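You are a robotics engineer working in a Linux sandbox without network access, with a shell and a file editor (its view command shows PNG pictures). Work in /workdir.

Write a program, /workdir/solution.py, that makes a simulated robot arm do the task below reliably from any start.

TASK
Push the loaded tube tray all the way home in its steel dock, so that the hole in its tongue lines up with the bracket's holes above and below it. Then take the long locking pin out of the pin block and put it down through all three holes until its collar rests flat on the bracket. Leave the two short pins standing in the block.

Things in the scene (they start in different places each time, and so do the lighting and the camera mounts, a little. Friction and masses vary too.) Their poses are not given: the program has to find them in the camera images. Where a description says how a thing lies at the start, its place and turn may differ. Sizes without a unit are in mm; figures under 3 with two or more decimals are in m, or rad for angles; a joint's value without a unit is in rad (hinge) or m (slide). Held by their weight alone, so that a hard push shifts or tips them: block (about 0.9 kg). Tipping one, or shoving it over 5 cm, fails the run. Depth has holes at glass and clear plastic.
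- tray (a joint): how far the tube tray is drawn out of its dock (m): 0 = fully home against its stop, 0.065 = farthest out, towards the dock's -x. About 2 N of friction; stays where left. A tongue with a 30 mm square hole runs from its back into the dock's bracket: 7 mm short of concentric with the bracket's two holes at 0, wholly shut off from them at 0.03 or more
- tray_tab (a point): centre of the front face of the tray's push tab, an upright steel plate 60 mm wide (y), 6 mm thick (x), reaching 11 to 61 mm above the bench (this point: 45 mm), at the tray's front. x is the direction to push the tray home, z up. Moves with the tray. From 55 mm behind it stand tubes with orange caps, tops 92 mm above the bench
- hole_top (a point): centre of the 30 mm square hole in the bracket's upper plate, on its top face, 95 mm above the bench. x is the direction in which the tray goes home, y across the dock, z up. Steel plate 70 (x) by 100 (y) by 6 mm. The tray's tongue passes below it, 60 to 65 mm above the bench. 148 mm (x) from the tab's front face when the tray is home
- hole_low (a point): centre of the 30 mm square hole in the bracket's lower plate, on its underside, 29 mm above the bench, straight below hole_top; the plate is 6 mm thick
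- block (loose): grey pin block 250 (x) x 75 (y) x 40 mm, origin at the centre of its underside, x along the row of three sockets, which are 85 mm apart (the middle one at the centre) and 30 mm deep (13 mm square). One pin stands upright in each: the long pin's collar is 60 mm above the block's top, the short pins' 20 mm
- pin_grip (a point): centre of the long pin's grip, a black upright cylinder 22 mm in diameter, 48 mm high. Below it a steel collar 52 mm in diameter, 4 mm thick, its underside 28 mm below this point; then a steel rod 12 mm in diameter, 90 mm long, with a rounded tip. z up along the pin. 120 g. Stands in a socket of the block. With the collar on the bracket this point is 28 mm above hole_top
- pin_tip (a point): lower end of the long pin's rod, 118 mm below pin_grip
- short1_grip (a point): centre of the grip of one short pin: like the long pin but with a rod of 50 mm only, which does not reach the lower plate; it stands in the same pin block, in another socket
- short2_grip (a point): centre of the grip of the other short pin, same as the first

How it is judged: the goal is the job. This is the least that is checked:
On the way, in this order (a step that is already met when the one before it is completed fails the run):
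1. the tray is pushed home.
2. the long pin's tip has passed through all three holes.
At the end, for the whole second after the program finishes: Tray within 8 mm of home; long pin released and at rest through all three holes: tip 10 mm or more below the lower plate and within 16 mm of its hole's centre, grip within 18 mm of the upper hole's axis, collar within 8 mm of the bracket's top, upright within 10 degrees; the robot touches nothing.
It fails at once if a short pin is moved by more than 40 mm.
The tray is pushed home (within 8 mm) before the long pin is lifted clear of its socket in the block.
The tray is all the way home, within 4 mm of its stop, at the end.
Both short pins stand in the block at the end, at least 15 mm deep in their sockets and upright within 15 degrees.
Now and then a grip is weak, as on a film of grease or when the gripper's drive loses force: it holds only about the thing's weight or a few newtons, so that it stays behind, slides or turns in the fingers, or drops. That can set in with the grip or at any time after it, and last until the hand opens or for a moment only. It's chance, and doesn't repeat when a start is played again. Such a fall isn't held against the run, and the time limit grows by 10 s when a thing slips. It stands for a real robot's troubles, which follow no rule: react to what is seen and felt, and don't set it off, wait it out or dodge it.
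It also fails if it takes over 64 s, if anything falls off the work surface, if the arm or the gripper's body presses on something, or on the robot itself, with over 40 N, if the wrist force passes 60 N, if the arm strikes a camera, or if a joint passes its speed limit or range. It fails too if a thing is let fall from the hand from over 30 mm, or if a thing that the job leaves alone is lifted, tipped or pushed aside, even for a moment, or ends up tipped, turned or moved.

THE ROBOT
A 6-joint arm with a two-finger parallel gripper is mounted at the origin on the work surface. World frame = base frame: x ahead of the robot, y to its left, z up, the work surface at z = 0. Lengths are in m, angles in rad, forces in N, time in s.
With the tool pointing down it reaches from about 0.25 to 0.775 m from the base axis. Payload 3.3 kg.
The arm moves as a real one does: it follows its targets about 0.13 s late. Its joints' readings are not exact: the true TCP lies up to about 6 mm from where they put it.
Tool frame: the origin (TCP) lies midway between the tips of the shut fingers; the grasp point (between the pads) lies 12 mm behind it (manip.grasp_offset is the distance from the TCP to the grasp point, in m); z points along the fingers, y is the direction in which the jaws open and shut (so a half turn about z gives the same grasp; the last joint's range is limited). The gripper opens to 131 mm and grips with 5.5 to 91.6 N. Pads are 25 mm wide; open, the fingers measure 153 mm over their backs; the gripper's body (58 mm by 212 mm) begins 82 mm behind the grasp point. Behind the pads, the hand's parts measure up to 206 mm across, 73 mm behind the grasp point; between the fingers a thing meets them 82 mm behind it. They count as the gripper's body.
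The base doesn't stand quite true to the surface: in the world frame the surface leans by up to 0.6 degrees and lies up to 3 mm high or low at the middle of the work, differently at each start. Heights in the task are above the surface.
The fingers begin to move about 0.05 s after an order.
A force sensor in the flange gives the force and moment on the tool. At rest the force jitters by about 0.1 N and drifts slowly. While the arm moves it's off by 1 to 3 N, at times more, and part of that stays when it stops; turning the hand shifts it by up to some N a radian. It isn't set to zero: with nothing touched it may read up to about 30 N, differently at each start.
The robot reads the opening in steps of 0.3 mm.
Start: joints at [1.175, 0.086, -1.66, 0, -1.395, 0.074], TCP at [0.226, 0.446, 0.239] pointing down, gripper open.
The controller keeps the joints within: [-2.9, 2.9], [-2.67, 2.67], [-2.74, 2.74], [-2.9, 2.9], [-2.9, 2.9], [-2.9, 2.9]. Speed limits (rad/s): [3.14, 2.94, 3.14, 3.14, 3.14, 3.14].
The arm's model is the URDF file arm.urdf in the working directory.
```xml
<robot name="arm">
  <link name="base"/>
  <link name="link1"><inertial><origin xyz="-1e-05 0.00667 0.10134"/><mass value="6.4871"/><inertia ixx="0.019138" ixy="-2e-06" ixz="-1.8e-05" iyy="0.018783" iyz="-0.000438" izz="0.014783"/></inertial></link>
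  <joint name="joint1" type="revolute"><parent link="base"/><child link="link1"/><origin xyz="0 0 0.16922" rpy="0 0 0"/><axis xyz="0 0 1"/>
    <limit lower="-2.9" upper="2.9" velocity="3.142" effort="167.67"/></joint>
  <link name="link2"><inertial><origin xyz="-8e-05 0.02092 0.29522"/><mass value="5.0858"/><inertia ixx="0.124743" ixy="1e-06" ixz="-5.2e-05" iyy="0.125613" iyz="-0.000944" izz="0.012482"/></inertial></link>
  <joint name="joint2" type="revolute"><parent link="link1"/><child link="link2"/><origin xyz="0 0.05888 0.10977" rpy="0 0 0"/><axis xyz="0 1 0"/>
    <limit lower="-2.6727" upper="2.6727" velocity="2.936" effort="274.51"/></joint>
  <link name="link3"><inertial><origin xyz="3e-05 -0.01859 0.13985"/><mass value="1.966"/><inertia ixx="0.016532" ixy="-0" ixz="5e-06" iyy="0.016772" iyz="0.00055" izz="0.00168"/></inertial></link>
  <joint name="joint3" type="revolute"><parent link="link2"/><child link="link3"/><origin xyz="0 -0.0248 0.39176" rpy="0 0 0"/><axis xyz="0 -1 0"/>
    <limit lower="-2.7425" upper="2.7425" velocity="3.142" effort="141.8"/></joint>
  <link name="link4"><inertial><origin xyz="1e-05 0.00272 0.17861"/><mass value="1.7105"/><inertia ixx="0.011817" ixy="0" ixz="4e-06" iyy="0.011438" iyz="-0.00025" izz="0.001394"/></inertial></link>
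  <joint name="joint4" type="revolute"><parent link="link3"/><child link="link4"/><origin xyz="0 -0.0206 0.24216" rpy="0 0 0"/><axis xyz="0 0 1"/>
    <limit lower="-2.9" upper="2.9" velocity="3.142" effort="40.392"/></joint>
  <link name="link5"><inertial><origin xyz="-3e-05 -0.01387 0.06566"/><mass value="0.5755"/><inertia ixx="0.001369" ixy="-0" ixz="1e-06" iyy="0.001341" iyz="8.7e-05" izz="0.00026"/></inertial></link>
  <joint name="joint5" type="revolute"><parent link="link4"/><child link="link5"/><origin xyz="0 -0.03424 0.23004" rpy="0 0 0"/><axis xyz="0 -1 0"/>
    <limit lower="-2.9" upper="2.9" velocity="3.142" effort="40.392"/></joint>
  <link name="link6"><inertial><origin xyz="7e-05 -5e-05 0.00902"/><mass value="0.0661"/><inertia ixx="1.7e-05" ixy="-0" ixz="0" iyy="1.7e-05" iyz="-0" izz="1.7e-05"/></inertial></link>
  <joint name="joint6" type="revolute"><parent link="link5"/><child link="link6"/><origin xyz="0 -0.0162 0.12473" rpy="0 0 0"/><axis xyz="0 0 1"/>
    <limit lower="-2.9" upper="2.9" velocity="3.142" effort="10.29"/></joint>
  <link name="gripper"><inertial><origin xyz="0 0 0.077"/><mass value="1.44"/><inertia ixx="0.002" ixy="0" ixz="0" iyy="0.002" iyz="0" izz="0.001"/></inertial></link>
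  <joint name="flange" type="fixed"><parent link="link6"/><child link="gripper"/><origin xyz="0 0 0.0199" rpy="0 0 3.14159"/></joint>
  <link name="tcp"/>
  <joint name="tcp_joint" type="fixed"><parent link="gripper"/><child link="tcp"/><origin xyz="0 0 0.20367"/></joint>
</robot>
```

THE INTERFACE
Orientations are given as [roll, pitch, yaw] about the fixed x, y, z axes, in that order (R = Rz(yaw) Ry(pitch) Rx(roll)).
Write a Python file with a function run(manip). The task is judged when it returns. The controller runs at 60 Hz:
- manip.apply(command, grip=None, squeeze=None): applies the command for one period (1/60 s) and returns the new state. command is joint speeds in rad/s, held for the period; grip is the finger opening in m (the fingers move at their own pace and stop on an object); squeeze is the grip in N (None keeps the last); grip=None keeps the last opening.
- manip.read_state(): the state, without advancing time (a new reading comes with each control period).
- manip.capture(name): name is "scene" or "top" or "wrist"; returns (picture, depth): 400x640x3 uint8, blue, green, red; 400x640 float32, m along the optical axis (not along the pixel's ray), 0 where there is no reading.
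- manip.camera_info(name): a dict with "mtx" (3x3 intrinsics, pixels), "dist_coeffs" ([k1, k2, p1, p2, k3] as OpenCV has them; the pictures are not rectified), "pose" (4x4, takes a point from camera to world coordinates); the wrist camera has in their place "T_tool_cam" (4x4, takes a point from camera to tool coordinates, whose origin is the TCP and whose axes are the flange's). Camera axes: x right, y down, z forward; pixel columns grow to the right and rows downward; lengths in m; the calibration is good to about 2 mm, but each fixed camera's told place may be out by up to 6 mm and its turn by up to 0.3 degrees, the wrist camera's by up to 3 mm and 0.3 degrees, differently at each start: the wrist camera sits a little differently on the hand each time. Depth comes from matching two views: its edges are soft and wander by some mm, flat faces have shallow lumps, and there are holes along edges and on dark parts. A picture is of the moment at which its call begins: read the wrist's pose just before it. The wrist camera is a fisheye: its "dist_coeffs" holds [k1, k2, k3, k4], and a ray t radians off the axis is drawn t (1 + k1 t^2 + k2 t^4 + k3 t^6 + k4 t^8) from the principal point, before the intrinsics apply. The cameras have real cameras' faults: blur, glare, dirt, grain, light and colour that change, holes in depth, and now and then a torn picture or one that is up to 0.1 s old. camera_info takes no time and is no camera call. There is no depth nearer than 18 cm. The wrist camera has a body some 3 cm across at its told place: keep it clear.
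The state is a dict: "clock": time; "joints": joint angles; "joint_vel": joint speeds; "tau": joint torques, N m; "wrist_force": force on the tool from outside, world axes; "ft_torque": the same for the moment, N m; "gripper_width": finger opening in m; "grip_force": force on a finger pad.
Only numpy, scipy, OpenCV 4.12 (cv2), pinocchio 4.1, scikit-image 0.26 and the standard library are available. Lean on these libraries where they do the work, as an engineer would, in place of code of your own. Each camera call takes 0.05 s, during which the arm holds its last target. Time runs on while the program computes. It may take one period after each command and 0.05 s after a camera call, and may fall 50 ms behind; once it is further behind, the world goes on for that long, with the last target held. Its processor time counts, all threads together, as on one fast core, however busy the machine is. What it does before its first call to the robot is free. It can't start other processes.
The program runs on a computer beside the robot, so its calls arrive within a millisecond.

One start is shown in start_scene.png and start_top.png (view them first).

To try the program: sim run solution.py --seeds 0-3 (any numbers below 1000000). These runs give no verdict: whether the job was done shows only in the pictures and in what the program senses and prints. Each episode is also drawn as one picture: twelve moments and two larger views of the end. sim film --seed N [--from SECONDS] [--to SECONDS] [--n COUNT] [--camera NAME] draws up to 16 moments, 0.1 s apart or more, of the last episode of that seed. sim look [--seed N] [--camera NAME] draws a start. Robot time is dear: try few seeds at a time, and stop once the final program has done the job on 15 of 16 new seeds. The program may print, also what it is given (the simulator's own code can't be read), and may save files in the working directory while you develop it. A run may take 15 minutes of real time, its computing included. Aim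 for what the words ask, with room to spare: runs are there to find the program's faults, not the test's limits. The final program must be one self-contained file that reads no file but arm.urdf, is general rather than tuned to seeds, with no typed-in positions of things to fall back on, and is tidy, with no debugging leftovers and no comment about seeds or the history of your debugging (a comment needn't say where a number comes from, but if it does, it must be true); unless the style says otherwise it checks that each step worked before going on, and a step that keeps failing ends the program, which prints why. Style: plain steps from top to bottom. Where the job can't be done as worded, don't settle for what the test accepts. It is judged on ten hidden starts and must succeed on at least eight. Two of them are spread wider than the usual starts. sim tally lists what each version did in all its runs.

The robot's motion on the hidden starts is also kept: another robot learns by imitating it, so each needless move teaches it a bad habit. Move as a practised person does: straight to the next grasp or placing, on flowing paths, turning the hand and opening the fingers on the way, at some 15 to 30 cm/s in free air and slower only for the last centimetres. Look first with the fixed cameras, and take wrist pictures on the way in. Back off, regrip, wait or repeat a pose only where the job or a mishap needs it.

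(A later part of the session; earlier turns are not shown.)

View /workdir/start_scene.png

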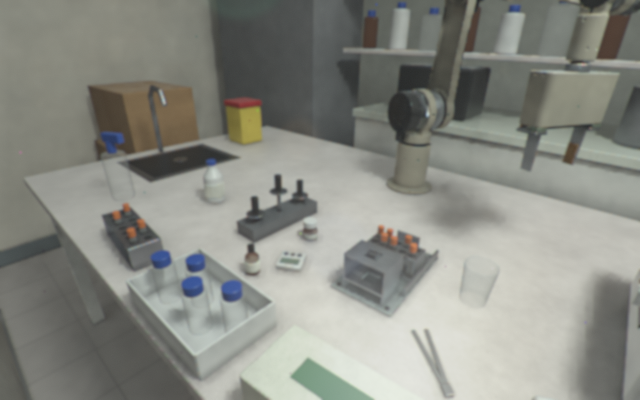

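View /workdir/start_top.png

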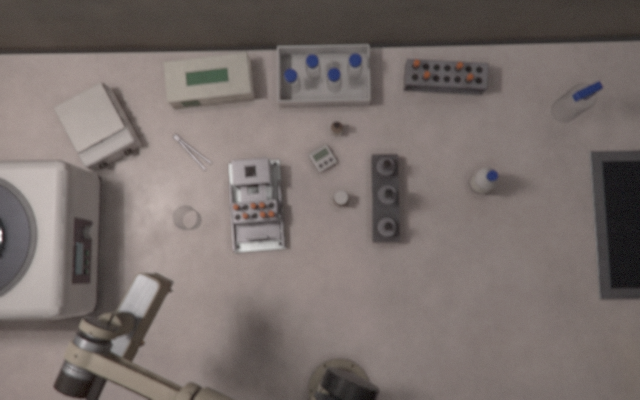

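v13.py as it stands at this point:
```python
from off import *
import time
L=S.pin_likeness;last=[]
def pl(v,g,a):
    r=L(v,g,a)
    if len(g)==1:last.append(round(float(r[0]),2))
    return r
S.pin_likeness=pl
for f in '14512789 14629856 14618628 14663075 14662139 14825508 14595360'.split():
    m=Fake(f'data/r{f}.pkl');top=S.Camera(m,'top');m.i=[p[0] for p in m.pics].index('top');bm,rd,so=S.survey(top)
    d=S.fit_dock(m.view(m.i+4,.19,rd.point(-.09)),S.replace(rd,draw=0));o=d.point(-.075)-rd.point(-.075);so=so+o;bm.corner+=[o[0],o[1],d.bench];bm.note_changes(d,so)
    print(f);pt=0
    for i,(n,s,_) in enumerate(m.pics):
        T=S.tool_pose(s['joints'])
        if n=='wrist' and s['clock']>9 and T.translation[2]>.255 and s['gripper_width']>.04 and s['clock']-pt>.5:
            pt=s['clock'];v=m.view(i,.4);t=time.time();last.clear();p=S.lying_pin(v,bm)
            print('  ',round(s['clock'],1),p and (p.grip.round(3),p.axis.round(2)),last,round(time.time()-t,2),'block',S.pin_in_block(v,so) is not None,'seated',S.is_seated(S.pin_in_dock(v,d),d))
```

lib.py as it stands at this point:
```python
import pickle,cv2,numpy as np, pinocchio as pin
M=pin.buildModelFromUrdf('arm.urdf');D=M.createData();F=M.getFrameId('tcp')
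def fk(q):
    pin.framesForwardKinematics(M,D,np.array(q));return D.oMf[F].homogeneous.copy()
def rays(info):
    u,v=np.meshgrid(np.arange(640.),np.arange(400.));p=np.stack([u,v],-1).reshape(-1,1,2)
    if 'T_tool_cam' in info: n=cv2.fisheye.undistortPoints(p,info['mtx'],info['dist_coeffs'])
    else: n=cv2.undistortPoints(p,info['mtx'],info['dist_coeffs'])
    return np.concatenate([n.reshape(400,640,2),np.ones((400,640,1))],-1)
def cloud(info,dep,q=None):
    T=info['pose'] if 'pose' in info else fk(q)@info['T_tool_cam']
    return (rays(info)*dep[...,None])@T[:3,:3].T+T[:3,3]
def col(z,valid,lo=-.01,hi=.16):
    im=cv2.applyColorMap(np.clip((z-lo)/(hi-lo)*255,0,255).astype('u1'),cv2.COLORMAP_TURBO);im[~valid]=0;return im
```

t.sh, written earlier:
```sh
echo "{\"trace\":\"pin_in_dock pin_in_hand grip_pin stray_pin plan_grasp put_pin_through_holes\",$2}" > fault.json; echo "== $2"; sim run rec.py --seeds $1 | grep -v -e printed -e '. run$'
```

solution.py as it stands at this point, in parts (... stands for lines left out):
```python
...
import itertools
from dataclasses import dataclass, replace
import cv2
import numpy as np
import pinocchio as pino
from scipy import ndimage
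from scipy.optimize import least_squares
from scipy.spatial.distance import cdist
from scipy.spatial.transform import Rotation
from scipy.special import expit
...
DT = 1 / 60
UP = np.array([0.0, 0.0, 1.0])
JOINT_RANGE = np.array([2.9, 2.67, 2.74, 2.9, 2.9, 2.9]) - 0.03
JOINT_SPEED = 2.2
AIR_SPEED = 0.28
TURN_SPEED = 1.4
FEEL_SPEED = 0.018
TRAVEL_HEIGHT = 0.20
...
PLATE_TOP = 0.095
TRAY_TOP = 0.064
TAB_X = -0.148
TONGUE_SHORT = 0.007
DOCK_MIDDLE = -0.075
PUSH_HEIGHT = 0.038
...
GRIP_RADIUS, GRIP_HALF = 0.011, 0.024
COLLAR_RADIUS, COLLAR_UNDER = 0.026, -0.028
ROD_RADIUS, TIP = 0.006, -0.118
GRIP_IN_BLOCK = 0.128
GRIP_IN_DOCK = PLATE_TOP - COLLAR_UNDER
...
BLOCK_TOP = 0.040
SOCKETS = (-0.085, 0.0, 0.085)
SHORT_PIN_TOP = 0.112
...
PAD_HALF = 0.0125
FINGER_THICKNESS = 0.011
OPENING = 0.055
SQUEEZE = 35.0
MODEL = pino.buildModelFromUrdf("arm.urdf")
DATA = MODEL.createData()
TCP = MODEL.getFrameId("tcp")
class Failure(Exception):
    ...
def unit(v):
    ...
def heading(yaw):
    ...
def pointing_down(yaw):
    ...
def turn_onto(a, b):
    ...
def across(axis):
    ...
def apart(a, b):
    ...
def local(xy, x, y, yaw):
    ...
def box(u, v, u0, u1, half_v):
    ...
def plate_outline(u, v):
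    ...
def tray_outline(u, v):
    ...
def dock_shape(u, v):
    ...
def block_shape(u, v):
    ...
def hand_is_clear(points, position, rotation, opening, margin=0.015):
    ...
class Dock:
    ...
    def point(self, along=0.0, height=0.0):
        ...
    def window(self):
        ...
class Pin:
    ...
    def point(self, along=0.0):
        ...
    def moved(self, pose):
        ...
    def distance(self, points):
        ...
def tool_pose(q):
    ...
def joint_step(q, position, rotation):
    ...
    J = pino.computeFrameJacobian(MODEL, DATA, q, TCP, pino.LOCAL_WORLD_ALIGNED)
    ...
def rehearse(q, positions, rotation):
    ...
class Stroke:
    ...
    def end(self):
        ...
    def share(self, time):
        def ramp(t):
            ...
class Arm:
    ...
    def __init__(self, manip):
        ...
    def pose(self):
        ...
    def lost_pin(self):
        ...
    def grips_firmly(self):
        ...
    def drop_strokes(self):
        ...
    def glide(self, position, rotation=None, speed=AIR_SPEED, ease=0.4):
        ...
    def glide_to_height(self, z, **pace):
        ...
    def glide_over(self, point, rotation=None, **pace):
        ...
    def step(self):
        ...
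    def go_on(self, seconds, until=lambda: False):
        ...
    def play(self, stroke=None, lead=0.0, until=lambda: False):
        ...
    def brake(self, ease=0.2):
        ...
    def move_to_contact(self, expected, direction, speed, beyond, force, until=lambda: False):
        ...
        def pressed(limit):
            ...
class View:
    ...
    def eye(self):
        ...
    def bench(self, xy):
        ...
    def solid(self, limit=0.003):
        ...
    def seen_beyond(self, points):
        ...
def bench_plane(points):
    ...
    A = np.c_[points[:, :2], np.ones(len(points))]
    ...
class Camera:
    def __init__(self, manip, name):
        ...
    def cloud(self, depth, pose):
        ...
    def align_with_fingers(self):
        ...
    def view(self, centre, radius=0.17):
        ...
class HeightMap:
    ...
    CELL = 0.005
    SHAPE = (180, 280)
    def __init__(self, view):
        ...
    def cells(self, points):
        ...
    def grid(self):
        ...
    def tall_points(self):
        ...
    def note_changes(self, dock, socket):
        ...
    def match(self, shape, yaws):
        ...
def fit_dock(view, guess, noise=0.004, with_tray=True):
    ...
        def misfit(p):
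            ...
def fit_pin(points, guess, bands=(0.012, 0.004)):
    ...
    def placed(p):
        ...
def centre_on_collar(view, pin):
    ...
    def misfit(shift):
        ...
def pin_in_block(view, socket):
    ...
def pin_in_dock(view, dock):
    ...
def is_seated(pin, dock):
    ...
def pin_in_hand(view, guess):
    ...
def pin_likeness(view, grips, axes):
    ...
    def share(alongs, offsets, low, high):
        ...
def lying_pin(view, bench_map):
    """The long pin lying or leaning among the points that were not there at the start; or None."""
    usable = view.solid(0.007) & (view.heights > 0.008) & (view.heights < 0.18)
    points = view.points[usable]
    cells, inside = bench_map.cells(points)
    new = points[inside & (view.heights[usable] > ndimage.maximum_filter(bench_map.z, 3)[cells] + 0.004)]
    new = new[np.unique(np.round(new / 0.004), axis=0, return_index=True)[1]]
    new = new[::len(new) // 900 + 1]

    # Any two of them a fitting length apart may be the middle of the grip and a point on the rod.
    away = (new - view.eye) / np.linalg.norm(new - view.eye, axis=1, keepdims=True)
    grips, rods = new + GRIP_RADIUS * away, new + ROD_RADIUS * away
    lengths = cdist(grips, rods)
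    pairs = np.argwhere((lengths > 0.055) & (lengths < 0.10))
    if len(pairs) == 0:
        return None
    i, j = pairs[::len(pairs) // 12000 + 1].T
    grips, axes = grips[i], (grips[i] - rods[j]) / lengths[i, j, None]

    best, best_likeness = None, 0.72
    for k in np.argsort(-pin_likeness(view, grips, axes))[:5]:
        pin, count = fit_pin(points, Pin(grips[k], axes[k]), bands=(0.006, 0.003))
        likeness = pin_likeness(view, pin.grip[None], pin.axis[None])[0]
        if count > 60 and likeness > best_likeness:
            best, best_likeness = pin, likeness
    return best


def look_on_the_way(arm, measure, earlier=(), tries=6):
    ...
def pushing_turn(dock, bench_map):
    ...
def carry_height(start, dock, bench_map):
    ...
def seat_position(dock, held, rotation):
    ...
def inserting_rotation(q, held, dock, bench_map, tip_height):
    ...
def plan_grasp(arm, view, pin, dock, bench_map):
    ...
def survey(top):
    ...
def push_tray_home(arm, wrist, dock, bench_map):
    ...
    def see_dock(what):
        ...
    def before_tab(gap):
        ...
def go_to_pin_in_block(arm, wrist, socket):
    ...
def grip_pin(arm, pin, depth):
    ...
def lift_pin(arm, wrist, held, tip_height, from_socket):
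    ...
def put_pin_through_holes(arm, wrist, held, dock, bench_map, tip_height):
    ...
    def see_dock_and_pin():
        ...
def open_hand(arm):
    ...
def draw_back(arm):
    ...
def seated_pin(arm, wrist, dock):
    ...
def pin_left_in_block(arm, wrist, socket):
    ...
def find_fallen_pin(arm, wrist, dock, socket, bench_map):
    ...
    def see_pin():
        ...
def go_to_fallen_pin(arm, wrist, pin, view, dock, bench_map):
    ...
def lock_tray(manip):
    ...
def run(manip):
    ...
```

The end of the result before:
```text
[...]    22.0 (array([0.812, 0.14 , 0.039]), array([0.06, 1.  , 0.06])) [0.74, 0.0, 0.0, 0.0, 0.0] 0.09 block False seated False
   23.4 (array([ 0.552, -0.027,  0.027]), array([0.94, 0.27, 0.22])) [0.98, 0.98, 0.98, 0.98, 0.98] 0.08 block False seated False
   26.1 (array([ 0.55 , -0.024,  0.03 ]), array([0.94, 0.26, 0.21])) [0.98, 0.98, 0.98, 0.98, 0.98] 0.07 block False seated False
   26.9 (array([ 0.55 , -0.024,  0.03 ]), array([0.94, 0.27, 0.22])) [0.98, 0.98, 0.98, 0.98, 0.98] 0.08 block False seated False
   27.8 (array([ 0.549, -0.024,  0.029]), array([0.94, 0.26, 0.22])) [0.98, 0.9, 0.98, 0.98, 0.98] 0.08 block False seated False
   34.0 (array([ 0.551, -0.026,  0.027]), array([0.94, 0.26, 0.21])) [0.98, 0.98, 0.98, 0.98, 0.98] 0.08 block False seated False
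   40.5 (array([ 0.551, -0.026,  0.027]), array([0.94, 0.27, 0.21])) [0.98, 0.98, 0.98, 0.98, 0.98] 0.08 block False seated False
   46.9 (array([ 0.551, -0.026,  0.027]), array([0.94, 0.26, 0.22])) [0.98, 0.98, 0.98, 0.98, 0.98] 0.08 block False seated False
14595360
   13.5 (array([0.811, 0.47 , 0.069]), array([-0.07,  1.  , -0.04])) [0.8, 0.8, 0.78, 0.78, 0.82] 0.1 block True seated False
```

```bash
cd /workdir; python - <<'E'
s=open('solution.py').read()
s=s.replace('''    new = points[inside & (view.heights[usable] > ndimage.maximum_filter(bench_map.z, 3)[cells] + 0.004)]
''','''    is_new = inside & (view.heights[usable] > ndimage.maximum_filter(bench_map.z, 3)[cells] + 0.004)
    new = points[is_new]
''')
s=s.replace('''        if count > 60 and likeness > best_likeness:
''','''        if count > 60 and likeness > best_likeness and is_new[np.abs(pin.distance(points)) < 0.002].mean() > 0.6:
''').replace("None, 0.72","None, 0.78")
open('solution.py','w').write(s)
E
python v13.py | cut -c1-130
```

```text
14512789
   13.5 (array([0.53 , 0.021, 0.032]), array([ 0.54, -0.81,  0.22])) [0.92, 0.92, 0.92, 0.92, 1.0] 0.09 block False seated False
   26.3 None [0.0, 0.0, 0.0, 0.0, 0.0] 0.08 block False seated True
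14629856
   13.5 (array([ 0.564, -0.029,  0.028]), array([ 0.67, -0.71,  0.22])) [1.0, 1.0, 1.0, 1.0, 1.0] 0.09 block False seated False
14618628
   11.9 (array([ 0.606, -0.097,  0.016]), array([ 0.03, -0.95, -0.3 ])) [0.83, 1.0, 1.0, 1.0, 1.0] 0.09 block False seated False
   13.3 (array([ 0.611, -0.097,  0.015]), array([-0.04, -0.95, -0.3 ])) [0.92, 0.83, 0.83, 0.92, 0.92] 0.09 block False seated Fal
14663075
   11.8 (array([0.687, 0.462, 0.024]), array([ 0.5 , -0.83,  0.22])) [0.83, 0.83, 0.92, 0.92, 0.92] 0.11 block False seated False
   13.1 (array([0.704, 0.473, 0.024]), array([ 0.62, -0.75,  0.23])) [0.98, 0.98, 0.98, 0.98, 0.98] 0.08 block False seated False
14662139
   13.0 (array([ 0.835, -0.169,  0.025]), array([-0.42, -0.88,  0.23])) [0.92, 0.92, 0.92, 0.92, 0.92] 0.08 block False seated Fal
   14.3 (array([ 0.864, -0.179,  0.024]), array([-0.21, -0.95,  0.22])) [0.88, 0.88, 0.88, 0.88, 0.88] 0.09 block False seated Fal
   16.2 None [0.0, 0.0, 0.0, 0.0, 0.0] 0.06 block False seated False
   17.4 (array([ 0.864, -0.177,  0.024]), array([-0.21, -0.95,  0.22])) [0.79, 0.83, 0.83, 0.83, 0.83] 0.09 block False seated Fal
   20.0 None [0.84, 0.84, 0.82, 0.84, 0.75] 0.08 block False seated False
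14825508
   11.2 (array([ 0.55 , -0.021,  0.027]), array([0.93, 0.29, 0.2 ])) [1.0, 1.0, 1.0, 1.0, 1.0] 0.08 block False seated False
   11.9 (array([ 0.551, -0.026,  0.027]), array([0.94, 0.26, 0.21])) [1.0, 1.0, 1.0, 1.0, 1.0] 0.09 block False seated False
   20.4 None [0.65, 0.0, 0.86, 0.75, 0.74] 0.08 block False seated False
   22.0 None [0.74, 0.0, 0.0, 0.0, 0.0] 0.09 block False seated False
   23.4 (array([ 0.552, -0.027,  0.027]), array([0.94, 0.27, 0.22])) [0.98, 0.98, 0.98, 0.98, 0.98] 0.08 block False seated False
   26.1 (array([ 0.55 , -0.024,  0.03 ]), array([0.94, 0.26, 0.21])) [0.98, 0.98, 0.98, 0.98, 0.98] 0.08 block False seated False
   26.9 (array([ 0.55 , -0.024,  0.03 ]), array([0.94, 0.27, 0.22])) [0.98, 0.98, 0.98, 0.98, 0.98] 0.08 block False seated False
   27.8 (array([ 0.549, -0.024,  0.029]), array([0.94, 0.26, 0.22])) [0.98, 0.9, 0.98, 0.98, 0.98] 0.08 block False seated False
   34.0 (array([ 0.551, -0.026,  0.027]), array([0.94, 0.26, 0.21])) [0.98, 0.98, 0.98, 0.98, 0.98] 0.08 block False seated False
   40.5 (array([ 0.551, -0.026,  0.027]), array([0.94, 0.27, 0.21])) [0.98, 0.98, 0.98, 0.98, 0.98] 0.08 block False seated False
   46.9 (array([ 0.551, -0.026,  0.027]), array([0.94, 0.26, 0.22])) [0.98, 0.98, 0.98, 0.98, 0.98] 0.08 block False seated False
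14595360
   13.5 None [0.8, 0.8, 0.78, 0.78, 0.82] 0.09 block True seated False
```

```bash
cd /workdir; sh t.sh 25 '"at":1.6,"ticks":7'; sh t.sh 27 '"miss":0.016'; sh t.sh 28 '"at":1.5,"ticks":25'; cat > sp.py <<'E'
from lib import *
import sys
log,pics,info=pickle.load(open(sys.argv[1],'rb'))
t=np.array([s['clock'] for c,g,s in log]);P=np.array([fk(s['joints'])[:3,3] for c,g,s in log]);v=np.linalg.norm(np.gradient(P,t,axis=0),axis=1)
o=np.full((700,1700,3),255,'u1')
for y in np.arange(0,.35,.05):cv2.line(o,(0,int(680-y*2000)),(1700,int(680-y*2000)),(220,220,220))
for x in range(17):cv2.putText(o,str(x),(x*100,698),0,.5,(0,0,0))
for y,c in((v,(0,0,255)),(P[:,2],(255,0,0)),(np.array([s['gripper_width'] for c,g,s in log]),(0,150,0))):cv2.polylines(o,[np.c_[t*100,680-y*2000].astype('i4')],False,c,2)
for n,s,_ in pics:cv2.circle(o,(int(s['clock']*100),10),4,(0,0,0),-1)
cv2.imwrite('a.png',o)
E
python sp.py data/r14391509.pkl
```

View /workdir/a.png

```text
== "at":1.6,"ticks":7
seed 25: ran (19.14 s, 0.38 s of it while the program computed)
  peaks (forces smoothed over 0.04 s; joint_speed as a share of its limit): {'wrist_N': 18.97, 'joint_speed': 0.67}
    The tray is home: it is seen -1.4 mm out.
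    The pin is not held.
    Stopped: the wrist camera does not see the bench.
    8.22 grip_pin Pin(grip=([-0.0001, -0. , -0.0112]), axis=([ 0.0153, -0. , -0.9999]))
    8.79 pin_in_hand Pin(grip=([-0.0006, -0.0002, -0.0112]), axis=([-0.0022, -0.0075, -1. ]))
    10.06 put_pin_through_holes False
    11.16 pin_in_dock None
    11.16 lying_pin Pin(grip=([ 0.5239, -0.0169, 0.0274]), axis=([ 0.9413, -0.2664, 0.2071]))
    11.16 pin_in_dock None
    11.16 lying_pin None
    11.47 pin_in_dock None
    11.47 lying_pin Pin(grip=([ 0.524 , -0.0172, 0.0275]), axis=([ 0.9379, -0.2786, 0.2068]))
    11.47 plan_grasp (([[ 0.9581, -0.2847, 0.0324], [-0.2846, -0.9586, -0.0096], [ 0.0338, 0. , -0.9994]]), 0.006)
    14.24 grip_pin Pin(grip=([-0.0002, 0. , -0.0059]), axis=([ 0.9852, -0. , -0.1713]))
    15.29 pin_in_hand Pin(grip=([-0.0002, 0. , -0.0059]), axis=([ 0.9852, -0. , -0.1713]))
    /workdir/data/r15017923.pkl
seed 25 drawn, picture: /workdir/pics/film_39_25.png
== "miss":0.016
seed 27: ran (16.9 s, 0.17 s of it while the program computed)
  peaks (forces smoothed over 0.04 s; joint_speed as a share of its limit): {'wrist_N': 19.35, 'joint_speed': 0.28}
    The tray is home: it is seen -2.5 mm out.
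    The pin has met an edge: lifting it a little to aim again.
    The pin has met an edge: lifting it a little to aim again.
    The long pin is down through the holes, its grip 5 mm off their axis and 28 mm above the bracket.
    8.65 grip_pin Pin(grip=([-0.0003, 0. , -0.0111]), axis=([ 0.0034, 0. , -1. ]))
    9.22 pin_in_hand Pin(grip=([-0.0016, 0.0001, -0.0108]), axis=([-0.0215, 0.0032, -0.9998]))
    10.73 pin_in_hand Pin(grip=([-0.0016, 0.0003, -0.0108]), axis=([-0.0154, 0.0118, -0.9998]))
    11.60 pin_in_hand Pin(grip=([-0.0014, 0.0001, -0.0112]), axis=([ 0.03 , 0.0076, -0.9995]))
    12.07 pin_in_hand Pin(grip=([-0.0012, 0.0003, -0.0115]), axis=([ 0.0631, 0.0028, -0.998 ]))
    12.80 pin_in_hand Pin(grip=([-0.0022, 0.0007, -0.0116]), axis=([ 0.1206, 0.0129, -0.9926]))
    13.27 pin_in_hand Pin(grip=([-0.0016, 0.0002, -0.0118]), axis=([ 0.1393, 0.0008, -0.9902]))
    14.62 put_pin_through_holes True
    15.50 pin_in_dock Pin(grip=([ 0.5722, -0.1787, 0.1213]), axis=([-0.0249, -0.0068, 0.9997]))
    /workdir/data/r15041629.pkl
seed 27 drawn, picture: /workdir/pics/film_40_27.png
== "at":1.5,"ticks":25
seed 28: stopped at 28.85 s: the program stopped with an error, or used up its computing time (28.85 s, 0.22 s of it while the program computed)
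  peaks (forces smoothed over 0.04 s; joint_speed as a share of its limit): {'wrist_N': 24.37, 'joint_speed': 0.55}
    Traceback (most recent call last):
    OSError: [Errno 27] File too large
    The tray is home: it is seen -1.9 mm out.
    The pin is not held.
    The pin has met an edge: lifting it a little to aim again.
    The pin has met an edge: lifting it a little to aim again.
    The pin has met an edge: lifting it a little to aim again.
    The pin has met an edge: lifting it a little to aim again.
    The pin has met an edge: lifting it a little to aim again.
    The pin has met an edge: lifting it a little to aim again.
    Stopped: the pin does not go down through the holes.
    8.09 grip_pin Pin(grip=([-0.0003, 0. , -0.0111]), axis=([-0.0054, 0. , -1. ]))
    8.68 pin_in_hand Pin(grip=([-0.0002, 0.0003, -0.0114]), axis=([ 0.0057, 0.0091, -0.9999]))
    10.12 put_pin_through_holes False
    10.32 pin_in_dock None
    10.47 pin_in_dock None
    10.62 pin_in_dock None
    11.68 pin_in_dock None
    11.68 lying_pin Pin(grip=([0.6119, 0.2222, 0.0288]), axis=([-0.8716, -0.4364, 0.2232]))
    11.68 pin_in_dock None
    11.68 lying_pin Pin(grip=([0.6124, 0.2224, 0.0287]), axis=([-0.8754, -0.428 , 0.2246]))
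    11.68 plan_grasp (([[ 0.9306, 0.2795, -0.2363], [ 0.3583, -0.8273, 0.4326], [-0.0746, -0.4872, -0.8701]]), 0.006)
    14.93 grip_pin Pin(grip=([-0.0002, 0. , -0.0057]), axis=([-0.9858, -0. , -0.1678]))
    15.97 pin_in_hand Pin(grip=([-0.0002, 0. , -0.0057]), axis=([-0.9858, -0. , -0.1678]))
    18.27 pin_in_hand Pin(grip=([-0.0002, 0. , -0.0057]), axis=([-0.9858, -0. , -0.1678]))
    18.42 pin_in_hand Pin(grip=([-0.0002, 0. , -0.0057]), axis=([-0.9858, -0. , -0.1678]))
    20.02 pin_in_hand Pin(grip=([-0.0002, 0. , -0.0057]), axis=([-0.9858, -0. , -0.1678]))
    20.48 pin_in_hand Pin(grip=([-0.0002, 0. , -0.0057]), axis=([-0.9858, -0. , -0.1678]))
    20.63 pin_in_hand Pin(grip=([-0.0002, 0. , -0.0057]), axis=([-0.9858, -0. , -0.1678]))
    20.78 pin_in_hand Pin(grip=([-0.0002, 0. , -0.0057]), axis=([-0.9858, -0. , -0.1678]))
    21.37 pin_in_hand Pin(grip=([-0.0002, 0. , -0.0057]), axis=([-0.9858, -0. , -0.1678]))
    21.83 pin_in_hand Pin(grip=([-0.0002, 0. , -0.0057]), axis=([-0.9858, -0. , -0.1678]))
    21.98 pin_in_hand Pin(grip=([-0.0002, 0. , -0.0057]), axis=([-0.9858, -0. , -0.1678]))
    22.13 pin_in_hand Pin(grip=([-0.0002, 0. , -0.0057]), axis=([-0.9858, -0. , -0.1678]))
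    22.95 pin_in_hand Pin(grip=([-0.0002, 0. , -0.0057]), axis=([-0.9858, -0. , -0.1678]))
    23.42 pin_in_hand Pin(grip=([-0.0002, 0. , -0.0057]), axis=([-0.9858, -0. , -0.1678]))
    23.57 pin_in_hand Pin(grip=([-0.0002, 0. , -0.0057]), axis=([-0.9858, -0. , -0.1678]))
    23.72 pin_in_hand Pin(grip=([-0.0002, 0. , -0.0057]), axis=([-0.9858, -0. , -0.1678]))
    24.62 pin_in_hand Pin(grip=([-0.0002, 0. , -0.0057]), axis=([-0.9858, -0. , -0.1678]))
    25.08 pin_in_hand Pin(grip=([-0.0002, 0. , -0.0057]), axis=([-0.9858, -0. , -0.1678]))
    25.23 pin_in_hand Pin(grip=([-0.0002, 0. , -0.0057]), axis=([-0.9858, -0. , -0.1678]))
    25.38 pin_in_hand Pin(grip=([-0.0002, 0. , -0.0057]), axis=([-0.9858, -0. , -0.1678]))
    26.25 pin_in_hand Pin(grip=([-0.0002, 0. , -0.0057]), axis=([-0.9858, -0. , -0.1678]))
    26.72 pin_in_hand Pin(grip=([-0.0002, 0. , -0.0057]), axis=([-0.9858, -0. , -0.1678]))
    26.87 pin_in_hand Pin(grip=([-0.0002, 0. , -0.0057]), axis=([-0.9858, -0. , -0.1678]))
    27.02 pin_in_hand Pin(grip=([-0.0002, 0. , -0.0057]), axis=([-0.9858, -0. , -0.1678]))
    27.93 pin_in_hand Pin(grip=([-0.0002, 0. , -0.0057]), axis=([-0.9858, -0. , -0.1678]))
    28.40 pin_in_hand Pin(grip=([-0.0002, 0. , -0.0057]), axis=([-0.9858, -0. , -0.1678]))
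    28.55 pin_in_hand Pin(grip=([-0.0002, 0. , -0.0057]), axis=([-0.9858, -0. , -0.1678]))
    28.70 pin_in_hand Pin(grip=([-0.0002, 0. , -0.0057]), axis=([-0.9858, -0. , -0.1678]))
    /workdir/data/r15088391.pkl
seed 28 drawn, picture: /workdir/pics/film_41_28.png
```

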